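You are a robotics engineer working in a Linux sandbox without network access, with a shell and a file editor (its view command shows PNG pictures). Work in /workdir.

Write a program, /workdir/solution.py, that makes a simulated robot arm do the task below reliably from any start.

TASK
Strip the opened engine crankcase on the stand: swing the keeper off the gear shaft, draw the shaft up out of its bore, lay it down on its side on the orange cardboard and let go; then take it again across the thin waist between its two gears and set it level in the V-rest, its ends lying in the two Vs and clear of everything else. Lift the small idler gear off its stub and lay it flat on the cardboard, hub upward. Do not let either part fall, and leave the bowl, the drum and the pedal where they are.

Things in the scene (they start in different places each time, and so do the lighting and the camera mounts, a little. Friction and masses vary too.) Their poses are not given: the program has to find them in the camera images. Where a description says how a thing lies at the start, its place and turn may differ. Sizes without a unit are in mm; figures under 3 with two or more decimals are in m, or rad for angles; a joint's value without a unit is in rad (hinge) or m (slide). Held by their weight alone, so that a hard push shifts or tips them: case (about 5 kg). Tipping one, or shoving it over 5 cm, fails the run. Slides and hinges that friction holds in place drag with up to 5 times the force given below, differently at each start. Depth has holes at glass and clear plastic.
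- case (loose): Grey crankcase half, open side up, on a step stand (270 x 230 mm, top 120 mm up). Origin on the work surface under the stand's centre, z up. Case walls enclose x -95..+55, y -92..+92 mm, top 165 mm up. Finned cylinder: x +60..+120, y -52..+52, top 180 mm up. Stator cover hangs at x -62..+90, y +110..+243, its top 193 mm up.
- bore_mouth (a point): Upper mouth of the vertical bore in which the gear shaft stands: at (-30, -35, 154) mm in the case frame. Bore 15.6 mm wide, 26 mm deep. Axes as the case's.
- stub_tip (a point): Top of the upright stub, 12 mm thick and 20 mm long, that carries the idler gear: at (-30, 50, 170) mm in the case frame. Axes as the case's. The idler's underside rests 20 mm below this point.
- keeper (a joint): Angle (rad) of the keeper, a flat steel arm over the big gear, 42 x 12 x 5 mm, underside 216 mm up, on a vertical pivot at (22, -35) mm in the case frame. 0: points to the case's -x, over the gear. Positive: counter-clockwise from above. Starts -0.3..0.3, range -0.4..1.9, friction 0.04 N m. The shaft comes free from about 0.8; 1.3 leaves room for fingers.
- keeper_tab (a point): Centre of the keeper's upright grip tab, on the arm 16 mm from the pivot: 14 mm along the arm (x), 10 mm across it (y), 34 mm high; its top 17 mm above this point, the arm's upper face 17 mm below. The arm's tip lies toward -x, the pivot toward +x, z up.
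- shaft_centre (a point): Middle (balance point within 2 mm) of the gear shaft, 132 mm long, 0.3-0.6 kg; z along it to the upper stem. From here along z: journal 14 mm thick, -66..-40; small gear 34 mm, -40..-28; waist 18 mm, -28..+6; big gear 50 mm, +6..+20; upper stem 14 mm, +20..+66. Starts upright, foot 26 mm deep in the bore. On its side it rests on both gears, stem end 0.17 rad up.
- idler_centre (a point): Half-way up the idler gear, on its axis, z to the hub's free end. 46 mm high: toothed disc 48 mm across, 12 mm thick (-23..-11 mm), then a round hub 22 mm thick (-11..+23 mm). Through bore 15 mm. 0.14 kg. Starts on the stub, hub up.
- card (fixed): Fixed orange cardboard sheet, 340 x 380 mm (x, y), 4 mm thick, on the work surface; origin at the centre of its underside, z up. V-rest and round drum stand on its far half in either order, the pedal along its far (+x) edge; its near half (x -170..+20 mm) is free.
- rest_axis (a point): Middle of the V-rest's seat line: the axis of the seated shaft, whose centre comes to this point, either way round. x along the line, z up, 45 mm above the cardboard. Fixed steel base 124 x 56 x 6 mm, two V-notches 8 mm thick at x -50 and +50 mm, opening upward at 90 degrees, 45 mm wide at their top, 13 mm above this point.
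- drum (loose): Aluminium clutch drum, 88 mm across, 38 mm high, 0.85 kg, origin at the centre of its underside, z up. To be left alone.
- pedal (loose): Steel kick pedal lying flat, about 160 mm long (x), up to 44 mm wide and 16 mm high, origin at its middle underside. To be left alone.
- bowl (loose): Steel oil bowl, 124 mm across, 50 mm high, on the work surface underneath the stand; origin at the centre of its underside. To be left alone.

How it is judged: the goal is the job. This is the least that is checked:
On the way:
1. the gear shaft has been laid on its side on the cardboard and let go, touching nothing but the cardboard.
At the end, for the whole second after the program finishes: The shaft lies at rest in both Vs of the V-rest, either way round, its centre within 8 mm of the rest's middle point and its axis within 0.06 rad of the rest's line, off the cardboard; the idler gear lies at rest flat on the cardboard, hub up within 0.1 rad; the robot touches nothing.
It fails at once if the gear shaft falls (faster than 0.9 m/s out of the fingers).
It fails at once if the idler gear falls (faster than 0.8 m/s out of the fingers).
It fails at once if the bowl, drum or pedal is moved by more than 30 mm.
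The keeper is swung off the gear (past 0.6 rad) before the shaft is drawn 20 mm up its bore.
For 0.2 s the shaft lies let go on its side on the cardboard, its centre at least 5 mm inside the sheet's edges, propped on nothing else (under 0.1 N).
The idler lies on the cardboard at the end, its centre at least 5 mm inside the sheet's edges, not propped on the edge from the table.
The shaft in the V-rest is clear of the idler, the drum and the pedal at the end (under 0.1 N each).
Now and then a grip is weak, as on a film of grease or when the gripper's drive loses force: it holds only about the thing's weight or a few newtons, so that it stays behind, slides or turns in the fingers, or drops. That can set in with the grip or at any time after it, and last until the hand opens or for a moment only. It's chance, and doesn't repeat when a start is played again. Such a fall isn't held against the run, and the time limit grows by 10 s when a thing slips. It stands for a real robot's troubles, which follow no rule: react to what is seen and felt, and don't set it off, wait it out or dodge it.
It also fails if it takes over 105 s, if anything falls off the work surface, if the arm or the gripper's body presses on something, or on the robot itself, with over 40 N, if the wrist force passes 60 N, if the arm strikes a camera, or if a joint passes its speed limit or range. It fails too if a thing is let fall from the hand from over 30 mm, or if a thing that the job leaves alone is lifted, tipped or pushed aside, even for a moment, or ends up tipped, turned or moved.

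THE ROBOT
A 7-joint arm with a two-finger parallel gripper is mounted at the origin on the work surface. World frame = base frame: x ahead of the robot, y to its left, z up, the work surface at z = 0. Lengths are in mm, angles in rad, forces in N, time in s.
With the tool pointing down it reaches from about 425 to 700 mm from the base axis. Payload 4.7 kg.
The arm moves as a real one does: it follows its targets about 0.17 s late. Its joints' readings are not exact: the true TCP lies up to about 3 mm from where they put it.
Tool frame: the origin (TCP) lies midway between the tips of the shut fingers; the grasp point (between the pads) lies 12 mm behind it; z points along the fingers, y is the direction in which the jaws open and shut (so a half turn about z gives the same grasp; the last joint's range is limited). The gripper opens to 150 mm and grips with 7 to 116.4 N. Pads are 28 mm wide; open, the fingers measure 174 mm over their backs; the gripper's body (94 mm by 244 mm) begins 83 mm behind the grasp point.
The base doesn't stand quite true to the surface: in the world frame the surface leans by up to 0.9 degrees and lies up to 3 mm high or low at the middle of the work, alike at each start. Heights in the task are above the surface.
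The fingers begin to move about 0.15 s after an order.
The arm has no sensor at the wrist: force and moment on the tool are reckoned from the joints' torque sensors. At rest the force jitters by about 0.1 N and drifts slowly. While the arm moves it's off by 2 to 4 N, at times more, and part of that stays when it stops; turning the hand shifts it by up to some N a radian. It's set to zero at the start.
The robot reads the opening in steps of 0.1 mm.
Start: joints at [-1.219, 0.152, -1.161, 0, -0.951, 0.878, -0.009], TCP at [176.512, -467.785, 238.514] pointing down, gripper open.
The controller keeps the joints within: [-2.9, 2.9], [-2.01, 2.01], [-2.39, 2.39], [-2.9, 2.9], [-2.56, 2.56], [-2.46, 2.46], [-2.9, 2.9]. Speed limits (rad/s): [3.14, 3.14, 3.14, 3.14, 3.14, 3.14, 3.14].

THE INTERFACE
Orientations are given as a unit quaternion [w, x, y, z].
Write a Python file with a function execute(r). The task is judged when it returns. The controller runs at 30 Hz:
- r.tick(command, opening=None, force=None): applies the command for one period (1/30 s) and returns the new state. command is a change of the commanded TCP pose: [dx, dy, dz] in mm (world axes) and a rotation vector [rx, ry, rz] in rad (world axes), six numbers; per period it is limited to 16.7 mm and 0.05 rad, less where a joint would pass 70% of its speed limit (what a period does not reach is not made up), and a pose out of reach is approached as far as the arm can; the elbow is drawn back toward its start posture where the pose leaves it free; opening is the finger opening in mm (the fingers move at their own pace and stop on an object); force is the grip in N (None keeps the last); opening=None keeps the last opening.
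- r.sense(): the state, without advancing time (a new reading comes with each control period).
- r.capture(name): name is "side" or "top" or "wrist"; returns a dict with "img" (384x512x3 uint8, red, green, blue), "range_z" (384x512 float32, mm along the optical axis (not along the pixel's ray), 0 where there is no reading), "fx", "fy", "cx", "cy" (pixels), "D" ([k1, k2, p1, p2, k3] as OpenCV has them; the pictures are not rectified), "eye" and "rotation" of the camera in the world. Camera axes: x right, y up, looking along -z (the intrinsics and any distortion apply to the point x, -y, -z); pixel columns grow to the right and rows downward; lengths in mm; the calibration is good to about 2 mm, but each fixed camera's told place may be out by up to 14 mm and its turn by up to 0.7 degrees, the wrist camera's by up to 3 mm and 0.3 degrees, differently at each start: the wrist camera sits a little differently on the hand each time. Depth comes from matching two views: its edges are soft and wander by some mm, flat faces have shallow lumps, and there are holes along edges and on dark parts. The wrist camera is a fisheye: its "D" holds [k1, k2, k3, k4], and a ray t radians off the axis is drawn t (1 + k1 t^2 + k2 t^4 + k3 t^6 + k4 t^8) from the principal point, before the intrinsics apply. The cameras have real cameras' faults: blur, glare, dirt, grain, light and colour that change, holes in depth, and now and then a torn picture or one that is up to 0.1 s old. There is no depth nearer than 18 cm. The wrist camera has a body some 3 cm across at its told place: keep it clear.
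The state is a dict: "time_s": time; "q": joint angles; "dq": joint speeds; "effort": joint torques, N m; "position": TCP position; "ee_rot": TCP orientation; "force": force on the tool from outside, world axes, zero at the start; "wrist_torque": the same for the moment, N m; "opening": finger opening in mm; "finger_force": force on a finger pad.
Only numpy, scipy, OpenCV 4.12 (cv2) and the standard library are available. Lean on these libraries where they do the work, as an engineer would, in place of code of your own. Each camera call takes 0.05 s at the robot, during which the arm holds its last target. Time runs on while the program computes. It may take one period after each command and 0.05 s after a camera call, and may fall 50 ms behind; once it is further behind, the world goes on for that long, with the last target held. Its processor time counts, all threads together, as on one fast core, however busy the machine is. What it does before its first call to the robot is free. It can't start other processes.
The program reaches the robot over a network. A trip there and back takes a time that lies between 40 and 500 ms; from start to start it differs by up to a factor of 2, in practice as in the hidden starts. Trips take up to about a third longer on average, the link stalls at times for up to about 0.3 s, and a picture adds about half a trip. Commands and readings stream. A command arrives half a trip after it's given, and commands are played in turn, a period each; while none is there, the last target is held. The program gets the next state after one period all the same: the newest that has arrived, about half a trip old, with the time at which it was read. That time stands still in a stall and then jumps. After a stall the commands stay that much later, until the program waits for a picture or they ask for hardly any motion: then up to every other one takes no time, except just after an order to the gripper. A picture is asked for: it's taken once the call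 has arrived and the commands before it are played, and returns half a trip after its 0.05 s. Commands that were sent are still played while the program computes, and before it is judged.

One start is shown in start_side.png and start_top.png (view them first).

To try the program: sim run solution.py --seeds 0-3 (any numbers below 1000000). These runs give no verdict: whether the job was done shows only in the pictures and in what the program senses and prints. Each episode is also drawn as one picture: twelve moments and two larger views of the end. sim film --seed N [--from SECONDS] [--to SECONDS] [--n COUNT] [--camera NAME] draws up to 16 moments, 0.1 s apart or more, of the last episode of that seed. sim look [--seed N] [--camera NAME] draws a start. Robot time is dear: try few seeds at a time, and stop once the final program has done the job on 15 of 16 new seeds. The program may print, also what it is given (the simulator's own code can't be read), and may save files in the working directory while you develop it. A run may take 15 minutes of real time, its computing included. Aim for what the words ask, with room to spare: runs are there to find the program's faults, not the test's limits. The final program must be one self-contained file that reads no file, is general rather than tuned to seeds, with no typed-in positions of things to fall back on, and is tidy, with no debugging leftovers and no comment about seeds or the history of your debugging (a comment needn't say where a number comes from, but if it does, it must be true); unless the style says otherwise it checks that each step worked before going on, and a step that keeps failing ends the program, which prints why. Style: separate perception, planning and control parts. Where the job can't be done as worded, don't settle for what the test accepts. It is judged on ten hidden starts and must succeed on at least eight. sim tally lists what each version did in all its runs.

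View /workdir/start_side.png

View /workdir/start_top.png

```bash
cd /workdir; ls -la; sim --help; sim run --help; sim look --help; sim film --help; nproc; python3 -c "import numpy,scipy,cv2;print(numpy.__version__,scipy.__version__)"; pip list 2>/dev/null
```

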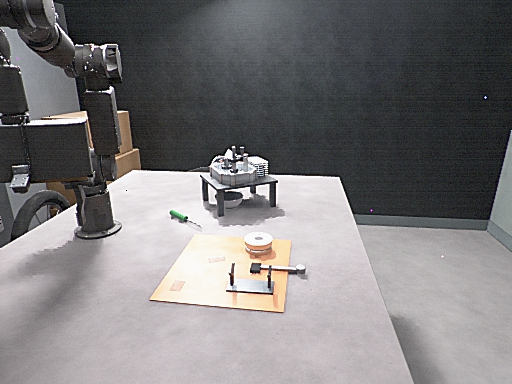

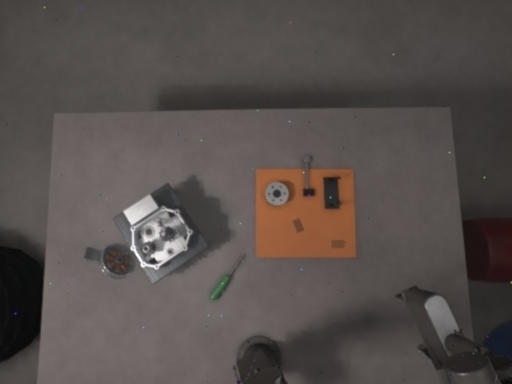

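```text
total 504
drwxr-xr-x  3 agent agent   4096 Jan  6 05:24 .
drwxr-xr-x 23 root  root    4096 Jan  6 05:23 ..
drwxr-xr-x  2 agent agent   4096 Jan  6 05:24 pics
-rw-r--r--  1 agent agent 326962 Jan  1  1970 start_side.png
-rw-r--r--  1 agent agent 173419 Jan  1  1970 start_top.png
usage: sim [-h] {run,look,film,tally} ...

positional arguments:
  {run,look,film,tally}

options:
  -h, --help            show this help message and exit
usage: sim run [-h] [--seeds SEEDS] [--film] program

positional arguments:
  program

options:
  -h, --help     show this help message and exit
  --seeds SEEDS
  --film
usage: sim look [-h] [--seed SEED] [--camera CAMERA]

options:
  -h, --help       show this help message and exit
  --seed SEED
  --camera CAMERA
usage: sim film [-h] [--seed SEED] [--from START] [--to STOP] [--n N]
                [--camera CAMERA]

options:
  -h, --help       show this help message and exit
  --seed SEED
  --from START
  --to STOP
  --n N
  --camera CAMERA
4
2.3.5 1.16.1
```

```bash
cd /workdir; for s in 1 2 3 4 5 6; do sim look --seed $s --camera top; done; sim look --seed 1 --camera wrist; sim look --seed 1; ls -la . pics; sim tally
```

```text
picture: /workdir/pics/look_1.png
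picture: /workdir/pics/look_2.png
picture: /workdir/pics/look_3.png
picture: /workdir/pics/look_4.png
picture: /workdir/pics/look_5.png
picture: /workdir/pics/look_6.png
picture: /workdir/pics/look_7.png
picture: /workdir/pics/look_8.png
.:
total 504
drwxr-xr-x  3 agent agent   4096 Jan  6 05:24 .
drwxr-xr-x 23 root  root    4096 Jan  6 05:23 ..
drwxr-xr-x  2 agent agent   4096 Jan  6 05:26 pics
-rw-r--r--  1 agent agent 326962 Jan  1  1970 start_side.png
-rw-r--r--  1 agent agent 173419 Jan  1  1970 start_top.png

pics:
total 1636
drwxr-xr-x 2 agent agent   4096 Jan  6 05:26 .
drwxr-xr-x 3 agent agent   4096 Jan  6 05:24 ..
-rw-r--r-- 1 agent agent 174510 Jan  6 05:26 look_1.png
-rw-r--r-- 1 agent agent 226937 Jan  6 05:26 look_2.png
-rw-r--r-- 1 agent agent 189258 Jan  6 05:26 look_3.png
-rw-r--r-- 1 agent agent 173224 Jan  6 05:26 look_4.png
-rw-r--r-- 1 agent agent 176489 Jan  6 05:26 look_5.png
-rw-r--r-- 1 agent agent 237275 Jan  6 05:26 look_6.png
-rw-r--r-- 1 agent agent 210274 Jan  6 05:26 look_7.png
-rw-r--r-- 1 agent agent 259076 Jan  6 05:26 look_8.png
no runs yet
```

```bash
cd /workdir; python3 -c "
import cv2,numpy as np
I=[cv2.imread(f'pics/look_{i}.png') for i in range(1,9)]
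print([i.shape for i in I])
cv2.imwrite('m.png',np.vstack([np.hstack(I[:4]),np.hstack(I[4:])]))"
```

View /workdir/m.png

```text
[(384, 512, 3), (384, 512, 3), (384, 512, 3), (384, 512, 3), (384, 512, 3), (384, 512, 3), (384, 512, 3), (384, 512, 3)]
```

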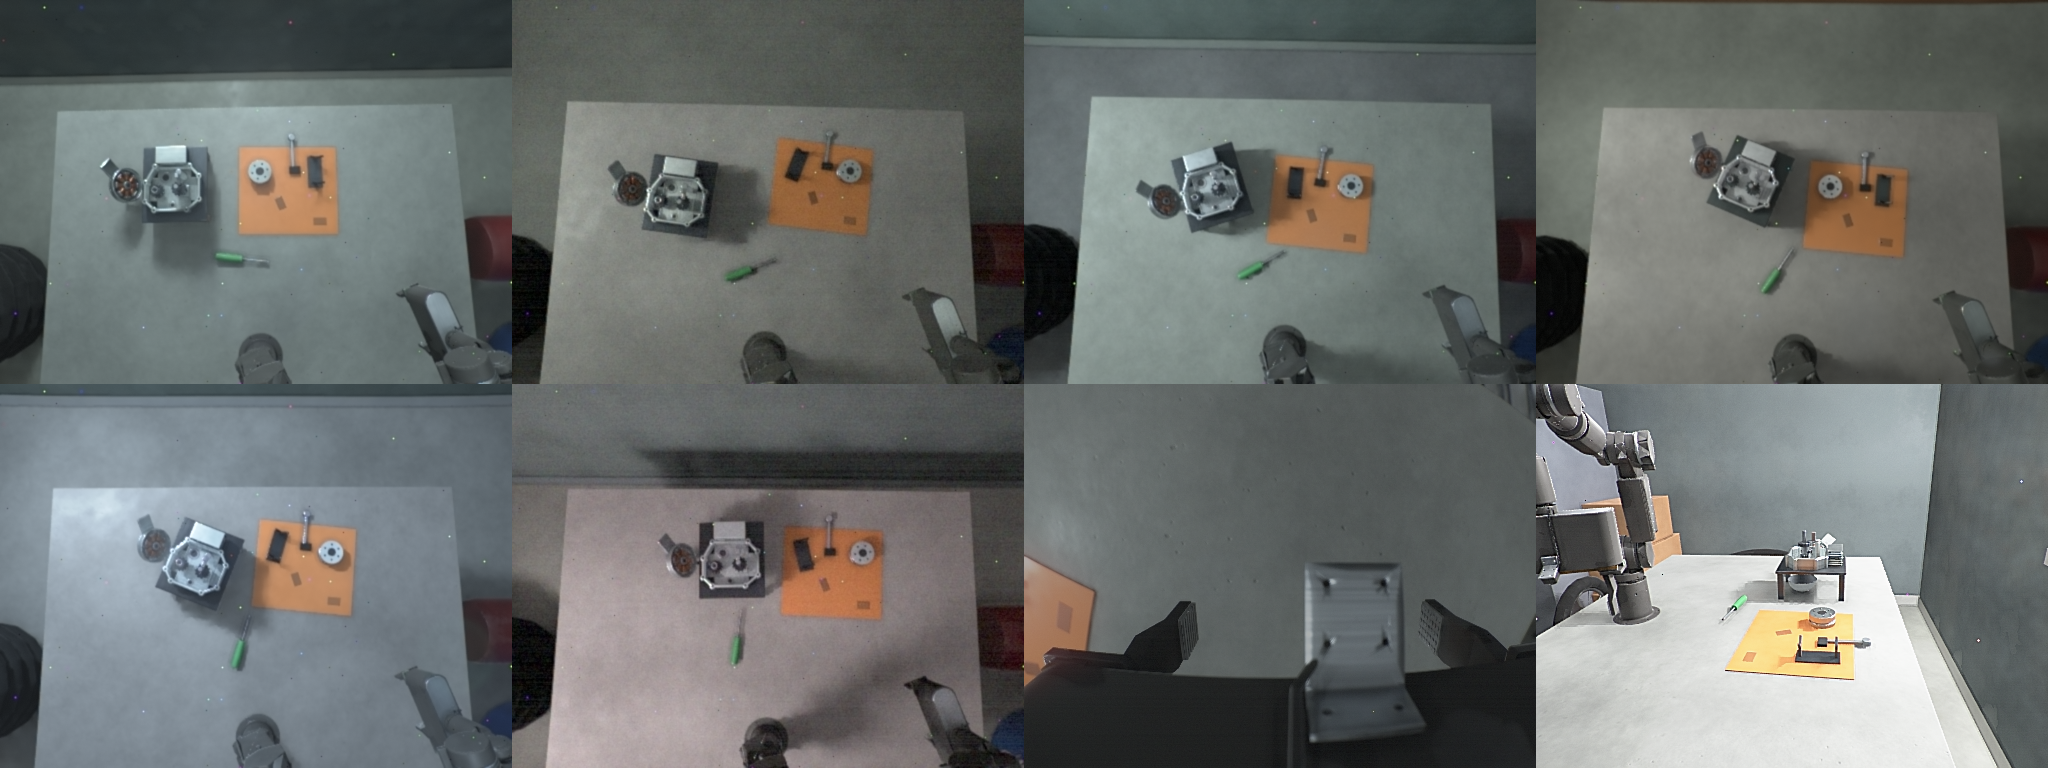

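```bash
mkdir -p /workdir/dev && cd /workdir && cat > dev/ex1.py <<'E'
import numpy as np, pickle, cv2
from scipy.spatial.transform import Rotation as Rot
def R_of(s):
    w,x,y,z=s['ee_rot']; return Rot.from_quat([x,y,z,w])
def execute(r):
    log=[];caps=[]
    s=r.sense(); print(s)
    P=np.array(s['position'],float); R=R_of(s); R0=R
    def cap(n):
        c=r.capture(n); c=dict(c); c['name']=n; c['state']=r.sense(); caps.append(c); return c
    def move(p,Rn,T,op=None):
        nonlocal P,R
        n=int(T*30); rv=(Rn*R.inv()).as_rotvec(); d=np.array(p)-P; u0=0
        for i in range(1,n+1):
            t=i/n; u=t*t*(3-2*t)
            s=r.tick(list(d*(u-u0))+list(rv*(u-u0)),opening=op); u0=u; log.append((P+d*u,s))
        P=np.array(p,float);R=Rn
        for i in range(20):
            s=r.tick([0]*6); log.append((P,s))
        print(round(s['time_s'],2),np.round(P),np.round(s['position']-P,2),np.round((R_of(s)*R.inv()).as_rotvec(),3),np.round(s['q'],2),np.round(s['force'],1))
    for n in ('top','side','wrist'):
        c=cap(n); print(n,{k:v for k,v in c.items() if k not in('img','range_z','state')})
    print(R.as_matrix())
    Z=lambda a:Rot.from_rotvec([0,0,a])
    a0=np.arctan2(P[1],P[0])
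    Rd=Z(-a0)*R0
    move([400,-330,330],Z(-0.7)*Rd,1.5)
    move([500,-150,300],Rd,1.5); cap('wrist')
    move([520,-150,180],Rd,1.0); cap('wrist')
    move([520,-150,180],Rd,1.0,op=30); cap('wrist')
    move([520,-150,180],Rd,0.5,op=0); cap('wrist')
    move([500,0,400],Rd,1.5,op=150);cap('wrist')
    move([420,330,400],Rd,2.0);cap('wrist')
    move([420,330,330],Rd,1.0);cap('wrist')
    move([420,330,330],Z(1.2)*Rd,1.5);cap('wrist')
    move([420,330,330],Z(-1.2)*Rd,2.8);cap('wrist')
    move([480,0,330],Rd,2.0)
    for v in ([0.7,0,0],[-0.7,0,0],[0,0.7,0],[0,-0.7,0]):
        move([520,0,300],Rot.from_rotvec(v)*Rd,2.0); cap('wrist')
    pickle.dump((log,caps),open('/workdir/dev/ex1.pkl','wb'))
E
time sim run dev/ex1.py --seeds 0
```

```text
seed 0: ran (40.15 s)
  peaks (forces smoothed over 0.04 s; joint_speed as a share of its limit): {'wrist_N': 5.88, 'joint_speed': 0.45}
  printed:
    {'time_s': 0.0, 'q': array([-1.22474961,  0.15908023, -1.17166576,  0.00446755, -0.95635883,
            0.87440367, -0.00931497]), 'dq': array([ 0.00235267, -0.00929211,  0.02543877,  0.00145747,  0.00882136,
            0.04963401, -0.0002058 ]), 'effort': array([ 2.53909927e-01, -2.85673715e+01,  2.28513954e+01, -8.27041365e-01,
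            2.80328398e+00,  3.33084571e-03,  9.20286285e-03]), 'position': array([ 174.15676289, -463.58809901,  229.4463769 ]), 'ee_rot': array([-0.0068692 ,  0.57051153,  0.82122637,  0.00752694]), 'force': array([0., 0., 0.]), 'wrist_torque': array([-0.00163119, -0.00105512, -0.00245358]), 'finger_force': 0.0, 'opening': 149.968}
    top {'fx': 342.1653333333333, 'fy': 342.1653333333333, 'cx': 255.5, 'cy': 191.5, 'D': array([-0.05,  0.06,  0.  ,  0.  ,  0.  ]), 'eye': array([ 462.78451657,    3.02851651, 1294.18016101]), 'rotation': array([-0.70143626, -0.03852166,  0.04011563,  0.71055893]), 'name': 'top'}
    side {'fx': 345.81600000000003, 'fy': 345.464, 'cx': 257.164, 'cy': 192.316, 'D': array([-5.334e-02,  6.130e-02,  9.000e-05,  2.300e-04, -2.032e-02]), 'eye': array([  740.87230792, -1070.36634898,   516.89146399]), 'rotation': array([0.80874586, 0.58388499, 0.0432052 , 0.05605146]), 'name': 'side'}
    wrist {'fx': 335.44000000000005, 'fy': 335.20000000000005, 'cx': 255.5, 'cy': 191.5, 'D': array([-0.012,  0.   ,  0.   ,  0.   ]), 'eye': array([ 224.12470569, -536.21144872,  431.44781381]), 'rotation': array([-0.17617698,  0.02225253, -0.13586122,  0.97468365]), 'name': 'wrist'}
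    [[-0.34893882  0.93714163 -0.00269393]
     [ 0.93693482  0.34891988  0.02020056]
     [ 0.01987075  0.00452472 -0.99979232]]
    2.89 [ 400. -330.  330.] [ 2.52 -3.38  9.06] [-0.016 -0.012  0.006] [-0.7   0.27 -0.8   0.   -0.93  1.14 -0.  ] [-2.5 -0.6  1.4]
    5.05 [ 500. -150.  300.] [ 2.12 -3.93  8.83] [-0.005 -0.019  0.007] [-0.31  0.25 -0.89 -0.   -0.92  1.07 -0.31] [-6.2 -2.5  2.6]
    6.99 [ 520. -150.  180.] [ 2.73 -4.07  9.38] [-0.004 -0.021  0.004] [-0.3   0.27 -1.15  0.   -0.88  0.84 -0.3 ] [-5.5 -1.2  2.9]
    8.94 [ 520. -150.  180.] [ 1.87 -3.82  8.32] [-0.004 -0.018  0.004] [-0.3   0.27 -1.15  0.   -0.88  0.84 -0.3 ] [-4.7 -1.3  2.6]
    10.38 [ 520. -150.  180.] [ 1.95 -3.84  8.39] [-0.004 -0.019  0.004] [-0.3   0.27 -1.15  0.   -0.89  0.84 -0.3 ] [-5.  -1.9  2.9]
    12.8 [500.   0. 400.] [ 2.16 -2.89  9.63] [-0.005 -0.021  0.007] [-0.01  0.29 -0.61 -0.   -0.91  1.33 -0.02] [-4.6 -0.8  2.4]
    15.74 [420. 330. 400.] [ 2.24 -3.9   9.31] [-0.003 -0.02   0.005] [ 0.65  0.38 -0.51  0.   -0.83  1.41  0.65] [-4.8 -3.2  1.7]
    17.7 [420. 330. 330.] [ 2.21 -4.09  9.18] [-0.004 -0.02   0.005] [ 0.65  0.29 -0.79  0.   -0.87  1.19  0.65] [-5.2 -3.4  2. ]
    20.18 [420. 330. 330.] [ 2.22 -4.35  9.08] [ 0.017 -0.012  0.004] [ 0.65  0.3  -0.78 -0.   -0.89  1.18 -0.55] [-4.4 -6.   3.1]
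    23.91 [420. 330. 330.] [ 2.47 -4.36  9.07] [-0.021 -0.003  0.002] [ 0.65  0.3  -0.77 -0.   -0.9   1.17  1.85] [-0.6 -1.1  2.4]
    26.92 [480.   0. 330.] [ 2.05 -7.16  9.02] [-0.005 -0.02   0.001] [-0.02  0.15 -0.93 -0.   -0.97  1.09 -0.02] [-5.6 -3.1  1.4]
    29.7 [520.   0. 300.] [ 2.82 -4.43  9.26] [-0.006 -0.019 -0.011] [-0.54  0.37 -0.96  0.69 -0.95  1.14 -0.28] [-5.  -2.8  2.9]
    32.62 [520.   0. 300.] [ 2.6  -1.26  9.38] [-0.    -0.012  0.023] [ 0.51  0.37 -0.98 -0.69 -0.95  1.11  0.25] [-5.3 -3.   0.7]
    35.57 [520.   0. 300.] [-2.09 -4.91  6.7 ] [-0.001 -0.023  0.005] [-0.01  1.1  -0.   -0.02 -0.27  2.46 -0.03] [-4.6 -3.5  4.1]
    38.51 [520.   0. 300.] [-2.09 -4.06  7.42] [-0.006 -0.023  0.   ] [-0.04 -0.55 -1.84  0.03 -0.73  0.41 -0.04] [-2.5 -2.5  0.1]
seed 0 drawn, picture: /workdir/pics/film_1_0.png
1 run

real	0m36.089s
user	0m0.026s
sys	0m0.004s
```

```bash
cd /workdir && cat > dev/a1.py <<'E'
import pickle,numpy as np,cv2
from scipy.spatial.transform import Rotation as Rot
from scipy.optimize import least_squares
np.set_printoptions(precision=3,suppress=True,linewidth=160)
log,caps=pickle.load(open('dev/ex1.pkl','rb'))
Q=lambda q:Rot.from_quat([q[1],q[2],q[3],q[0]])
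for c in caps[2:]:
    s=c['state'];R=Q(s['ee_rot'])
    print(round(s['time_s'],2),R.inv().apply(c['eye']-s['position']),(R.inv()*Q(c['rotation'])).as_rotvec(),s['opening'])
print((R.inv()*Q(c['rotation'])).as_matrix())
for p,s in log[:70:3]: print(round(s['time_s'],2),p,s['position'],s['force'])
ims=[]
for c in caps[2:]:
    d=cv2.applyColorMap(np.clip((c['range_z']-150)/500*255,0,255).astype(np.uint8),cv2.COLORMAP_TURBO);d[c['range_z']==0]=0
    ims.append(np.vstack([c['img'][...,::-1],d]))
cv2.imwrite('m.png',np.vstack([np.hstack(ims[1:5]),np.hstack(ims[6:10])]))
ax=[2,1,1,2,1,1,2];sg=[1,1,-1,1,-1,1,1]
def fk(q,p):
    R=Rot.identity(len(q));P=np.zeros((len(q),3))
    for i in range(7):
        P=P+R.apply(p[3*i:3*i+3]);v=np.zeros((len(q),3));v[:,ax[i]]=sg[i]*q[:,i];R=R*Rot.from_rotvec(v)
    return P+R.apply(p[21:24]),R
q=np.array([s['q'] for _,s in log]);X=np.array([s['position'] for _,s in log]);RR=Rot.from_quat(np.array([s['ee_rot'] for _,s in log])[:,[1,2,3,0]])
f=least_squares(lambda p:np.r_[(fk(q,p)[0]-X).ravel(),1e-3*p],np.zeros(24));print(f.x.reshape(8,3),np.abs(f.fun[:-24]).max())
print((fk(q,f.x)[1].inv()*RR).as_rotvec()[::100])
E
python3 dev/a1.py
```

View /workdir/m.png

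View /workdir/pics/film_1_0.png

```text
0.72 [ -81.311   22.381 -202.64 ] [ 2.083 -2.084 -0.271] 149.968
5.33 [ -81.311   22.409 -203.02 ] [ 2.083 -2.085 -0.27 ] 149.968
7.28 [ -81.294   22.38  -203.069] [ 2.083 -2.084 -0.27 ] 149.968
9.2 [ -81.331   22.383 -202.99 ] [ 2.083 -2.084 -0.27 ] 29.973
10.65 [ -81.288   22.376 -202.917] [ 2.083 -2.084 -0.271] 0.412
13.09 [ -81.189   22.794 -202.797] [ 2.082 -2.085 -0.271] 149.968
16.03 [ -81.252   22.373 -202.827] [ 2.083 -2.084 -0.271] 149.968
18.01 [ -81.406   22.435 -203.136] [ 2.083 -2.085 -0.27 ] 149.968
20.45 [ -81.303   22.392 -203.015] [ 2.083 -2.084 -0.27 ] 149.968
24.37 [ -81.377   22.258 -203.026] [ 2.085 -2.083 -0.27 ] 149.968
29.97 [ -81.304   22.424 -203.083] [ 2.084 -2.084 -0.27 ] 149.968
32.9 [ -81.077   23.05  -203.848] [ 2.082 -2.087 -0.268] 149.968
35.84 [ -81.348   22.195 -203.007] [ 2.083 -2.084 -0.27 ] 149.968
38.77 [ -81.82    22.39  -203.243] [ 2.084 -2.085 -0.27 ] 149.968
[[-0.001 -0.967 -0.255]
 [-1.     0.001  0.   ]
 [ 0.     0.255 -0.967]]
0.72 [ 174.486 -463.393  229.593] [ 174.393 -464.218  230.154] [ 0.102 -0.744  1.547]
0.86 [ 179.193 -460.609  231.689] [ 174.41  -464.299  230.293] [ 0.447 -0.957  2.502]
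0.95 [ 188.851 -454.896  235.989] [ 174.441 -464.356  230.418] [ 0.445 -1.109  2.985]
1.06 [ 202.658 -446.729  242.136] [ 175.436 -463.767  230.041] [-0.715 -1.111  1.376]
1.16 [ 219.811 -436.583  249.773] [ 180.346 -460.977  232.262] [-1.136 -1.181  0.775]
1.24 [ 239.507 -424.933  258.543] [ 188.044 -458.612  238.198] [-1.578 -1.078  1.654]
1.35 [ 260.943 -412.254  268.087] [ 203.014 -452.596  247.49 ] [-1.793 -2.063  2.657]
1.46 [ 283.315 -399.02   278.048] [ 221.113 -442.219  256.023] [-0.901 -1.01   1.584]
1.55 [ 305.821 -385.708  288.068] [ 238.682 -431.957  263.874] [-1.981 -0.944  1.238]
1.65 [ 327.658 -372.791  297.791] [ 259.498 -419.538  274.907] [0.061 0.276 0.363]
1.76 [ 348.023 -360.745  306.858] [ 282.852 -404.777  287.487] [-1.411  0.072  0.845]
1.86 [ 366.113 -350.044  314.912] [ 304.242 -390.53   297.262] [-1.924 -0.611  2.093]
1.95 [ 381.125 -341.165  321.596] [ 323.183 -377.665  305.949] [-1.325  0.933  1.458]
2.06 [ 392.255 -334.581  326.552] [ 344.376 -363.654  315.746] [-2.565 -0.293  1.289]
2.14 [ 398.701 -330.768  329.422] [ 360.04  -354.289  322.636] [-2.123  0.244  0.805]
2.26 [ 400. -330.  330.] [ 379.606 -341.701  330.681] [-3.583 -0.488  2.328]
2.34 [ 400. -330.  330.] [ 391.674 -333.274  335.061] [1.174 3.878 1.345]
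2.46 [ 400. -330.  330.] [ 399.541 -331.364  338.426] [-2.463 -0.171  1.78 ]
2.56 [ 400. -330.  330.] [ 401.794 -331.45   339.03 ] [-2.422 -0.36   1.547]
2.66 [ 400. -330.  330.] [ 402.014 -332.595  339.102] [-2.352 -0.367  1.523]
2.77 [ 400. -330.  330.] [ 402.258 -333.164  339.078] [-2.376 -0.144  1.226]
2.86 [ 400. -330.  330.] [ 402.479 -333.337  339.048] [-2.622 -0.254  1.483]
2.96 [ 400.575 -328.965  329.827] [ 402.621 -333.466  339.093] [-2.236 -0.16   1.448]
3.05 [ 403.429 -323.827  328.971] [ 402.734 -333.569  339.157] [-2.033 -0.24   1.234]
[[  0.      0.    120.52 ]
 [  0.      3.38  120.52 ]
 [  0.      3.38  341.6  ]
 [ -0.      3.38  186.165]
 [  0.     -1.843 186.165]
 [  0.     -1.844 114.84 ]
 [ -0.     -1.843 181.025]
 [  0.     -0.    181.025]] 1.610510548033517e-05
[[-0. -0. -0.]
 [ 0. -0. -0.]
 [ 0.  0. -0.]
 [ 0. -0. -0.]
 [-0. -0.  0.]
 [ 0. -0.  0.]
 [ 0. -0.  0.]
 [-0. -0. -0.]
 [ 0. -0. -0.]
 [-0. -0.  0.]
 [-0. -0. -0.]]
```

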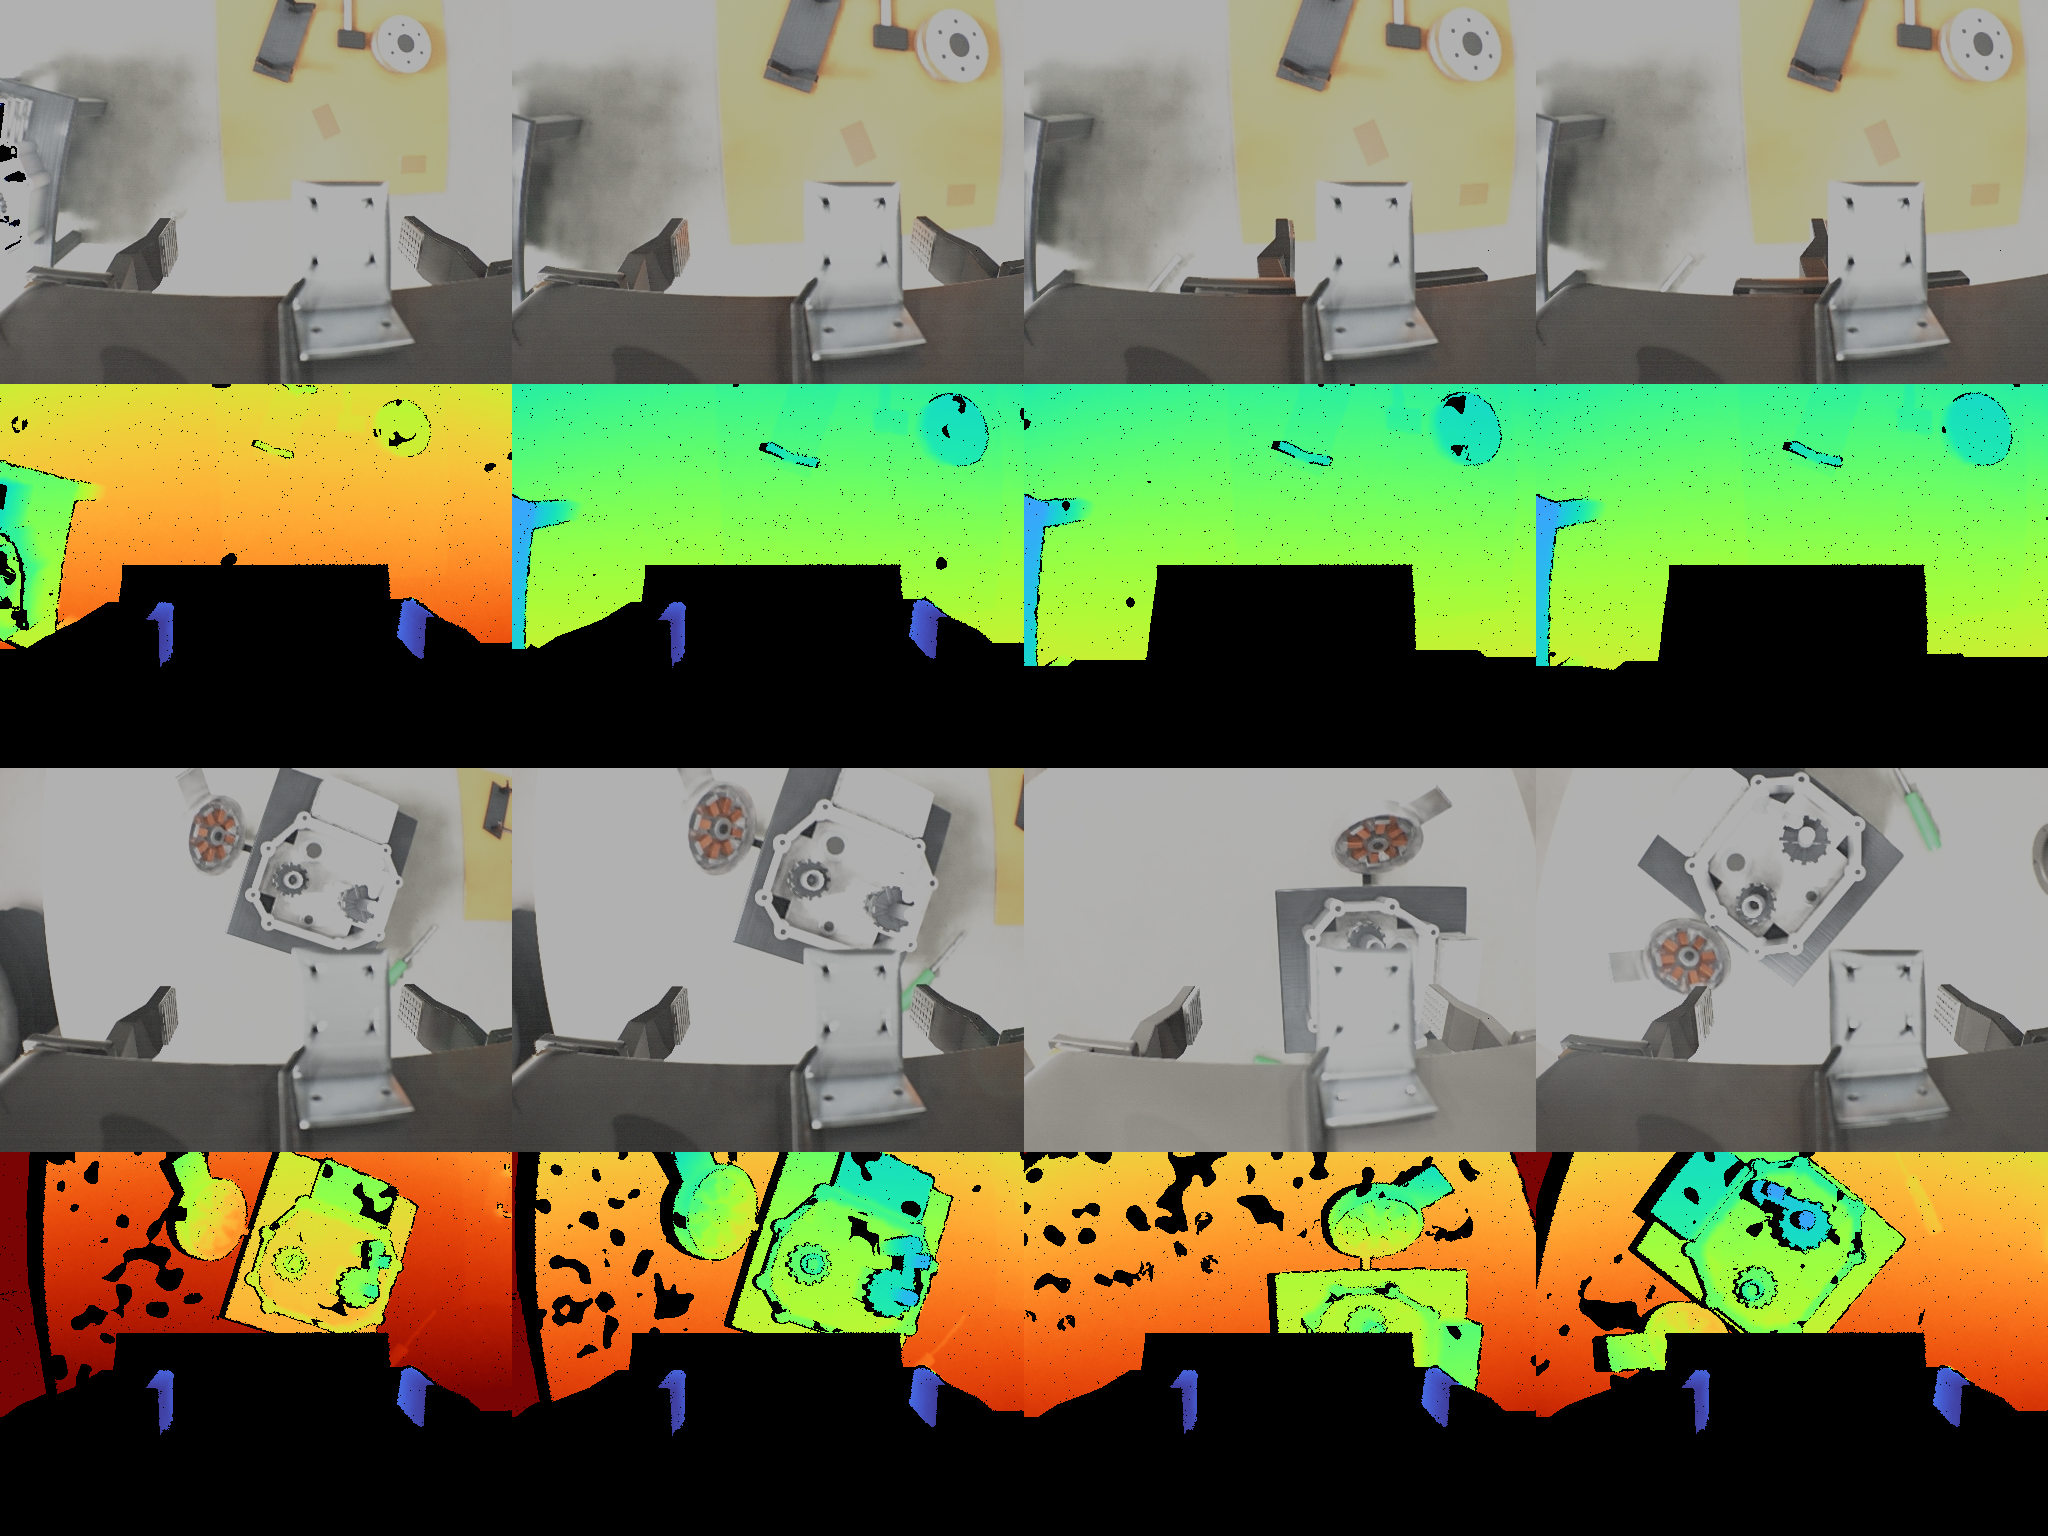

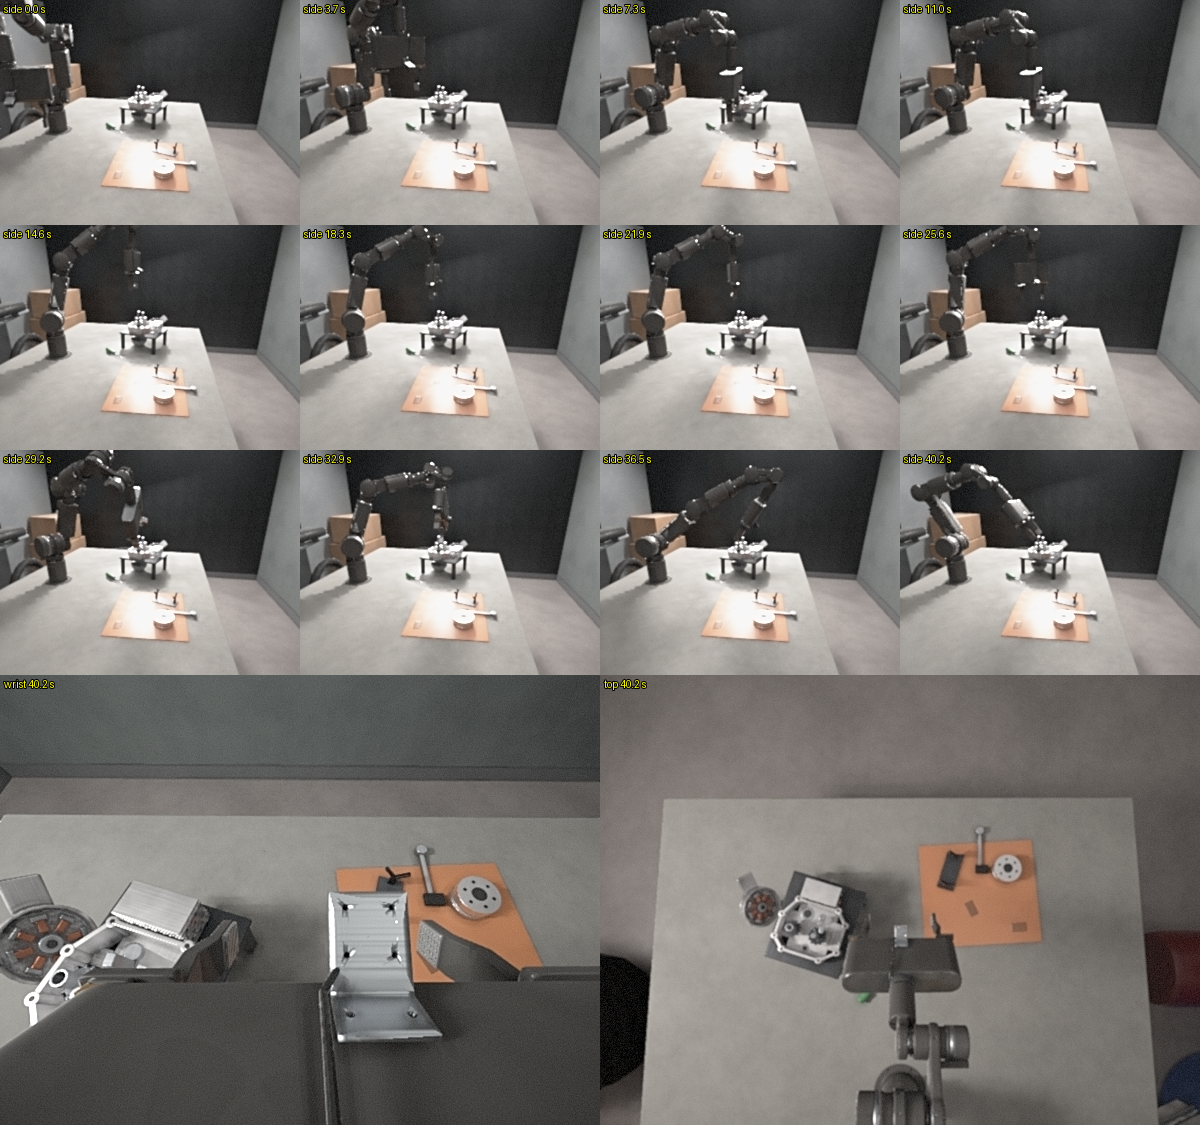

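```bash
cd /workdir && cat > dev/u.py <<'E'
import pickle,numpy as np,cv2
from scipy.spatial.transform import Rotation as Rot
np.set_printoptions(precision=3,suppress=True,linewidth=160)
Q=lambda q:Rot.from_quat([q[1],q[2],q[3],q[0]])
def cloud(c):
    v,u=np.mgrid[:384,:512];px=np.stack([u,v],-1).reshape(-1,1,2).astype(np.float64)
    K=np.array([[c['fx'],0,c['cx']],[0,c['fy'],c['cy']],[0,0,1]])
    n=(cv2.fisheye.undistortPoints(px,K,np.array(c['D'],float)) if len(c['D'])==4 else cv2.undistortPoints(px,K,np.array(c['D'],float))).reshape(384,512,2)
    z=c['range_z'];P=np.dstack([n[...,0]*z,-n[...,1]*z,-z])
    return P@Q(c['rotation']).as_matrix().T+c['eye'],z>0
def splat(P,val,c0,half,sc,lo,hi,rad=1):
    n=int(2*half*sc);im=np.zeros((n,n,3),np.uint8);o=np.argsort(val)
    col=cv2.applyColorMap(np.clip((val-lo)/(hi-lo)*255,0,255).astype(np.uint8)[:,None],cv2.COLORMAP_TURBO)[:,0]
    a=((c0[1]-P[:,1]+half)*sc).astype(int)[o];b=((c0[0]-P[:,0]+half)*sc).astype(int)[o];col=col[o]
    k=(a>=0)&(a<n)&(b>=0)&(b<n)
    for x,y,cc in zip(a[k],b[k],col[k]): im[y:y+rad+1,x:x+rad+1]=cc
    return im
E
cat > dev/a2.py <<'E'
from u import *
log,caps=pickle.load(open('dev/ex1.pkl','rb'))
for i,c in enumerate(caps):
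    P,ok=cloud(c);p=P[ok&(np.abs(P[...,2])<25)&(P[...,0]>100)&(P[...,0]<850)&(np.abs(P[...,1])<700)]
    if len(p)<500: continue
    A=np.c_[p[:,:2]-[500,0],np.ones(len(p))];k=np.ones(len(p),bool)
    for t in (6,3,2,1.5,1.5):
        w=np.linalg.lstsq(A[k],p[k,2],rcond=None)[0];k=np.abs(A@w-p[:,2])<t*(3 if i<2 else 1)
    print(i,w*[1000,1000,1],np.std((A@w-p[:,2])[k]),k.mean())
ims=[]
P,ok=cloud(caps[0]);ims.append(splat(P[ok],P[ok][:,2],(500,100),500,0.9,-20,260,3))
for i in(9,11):
    P,ok=cloud(caps[i]);ims.append(splat(P[ok],P[ok][:,2],(480,320),150,3,110,270,2))
c=caps[4];P,ok=cloud(c);ims.append(splat(P[ok],P[ok][:,2],(630,-200),150,3,-10,70,3))
cv2.imwrite('m.png',np.vstack([np.hstack(ims[:2]),np.hstack(ims[2:])]))
o=[]
for i in (2,3,4):
    c=caps[i];P,ok=cloud(c);s=c['state'];T=Q(s['ee_rot']).inv().apply(P[ok]-s['position']);T=T[(T[:,2]<15)]
    for sg in(1,-1):
        t=T[T[:,1]*sg>0].copy();t[:,1]*=sg
        o.append(np.vstack([splat(t[:,[0,1]],t[:,2],(0,80),30,5,-40,5),splat(t[:,[2,1]],t[:,0],(-15,80),30,5,-20,20),splat(t[:,[2,0]],t[:,1],(-15,0),30,5,70,90)]))
        print(sg,len(t),np.percentile(t,[2,25,50,75,98],axis=0).T.ravel())
cv2.imwrite('m2.png',np.hstack(o))
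E
python3 dev/a2.py
```

View /workdir/m.png

View /workdir/m2.png

```text
0 [-11.027   1.41    7.002] 2.272860187804987 0.8149173406739557
1 [-18.368   6.196   4.095] 1.9108972839687135 0.90493794560338
2 [-9.396 11.839 11.716] 0.7610648516999527 0.7349533378231647
3 [-14.379  -0.285   7.029] 0.8521320982398943 0.41470955858167224
4 [-16.644  -5.531   7.446] 0.8117952245452601 0.6169053313553934
5 [-16.121  -5.396   7.372] 0.8064362734843072 0.6144795192244588
6 [-15.924  -5.354   7.348] 0.8055227290228686 0.6085322517628234
7 [-16.133   0.11    6.867] 0.8260947254913865 0.47919890302046775
8 [-12.385  -1.822   6.51 ] 0.7959844333174191 0.6386696614395516
9 [-12.98   -1.553   6.229] 0.7666938236097691 0.7237911804886789
10 [-16.696  -4.96    7.032] 0.7627022124049836 0.8170353603560763
11 [-9.133 -2.719  6.941] 0.7651921840522455 0.8062266321541559
12 [-17.733  -0.425   5.446] 0.8007805387163418 0.5991239454899416
13 [-13.809  -4.821   8.103] 0.8325414113577991 0.4586415806618565
14 [-8.663 -5.23   9.349] 0.8206465615067897 0.6031371851324705
15 [-30.68    2.182   7.295] 0.8034580583897548 0.5904859113544276
1 934 [-11.767 -10.902  -4.828   4.685  14.196  73.261  73.957  75.219  77.173  83.68  -37.836 -34.108 -29.179 -21.039  -6.884]
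-1 1279 [-11.817  -8.536  -0.457   6.915  14.029  74.98   75.838  76.593  78.142  86.73  -38.219 -31.904 -23.522 -14.488  -4.608]
1 920 [-11.926 -10.984  -5.063   4.326  14.191  73.179  73.876  75.115  77.072  83.584 -38.354 -34.673 -29.242 -21.194  -8.343]
-1 1267 [-12.146  -8.462  -0.624   6.718  13.687  75.057  75.877  76.423  77.947  85.959 -38.823 -32.606 -23.995 -15.237  -5.349]
1 927 [-11.796 -10.988  -4.981   4.707  14.062  73.273  73.995  75.142  77.085  83.607 -38.765 -34.626 -29.087 -21.423  -7.693]
-1 1270 [-11.782  -8.443  -0.656   6.765  13.639  74.955  75.85   76.458  78.083  86.855 -38.582 -32.637 -24.308 -14.798  -4.702]
```

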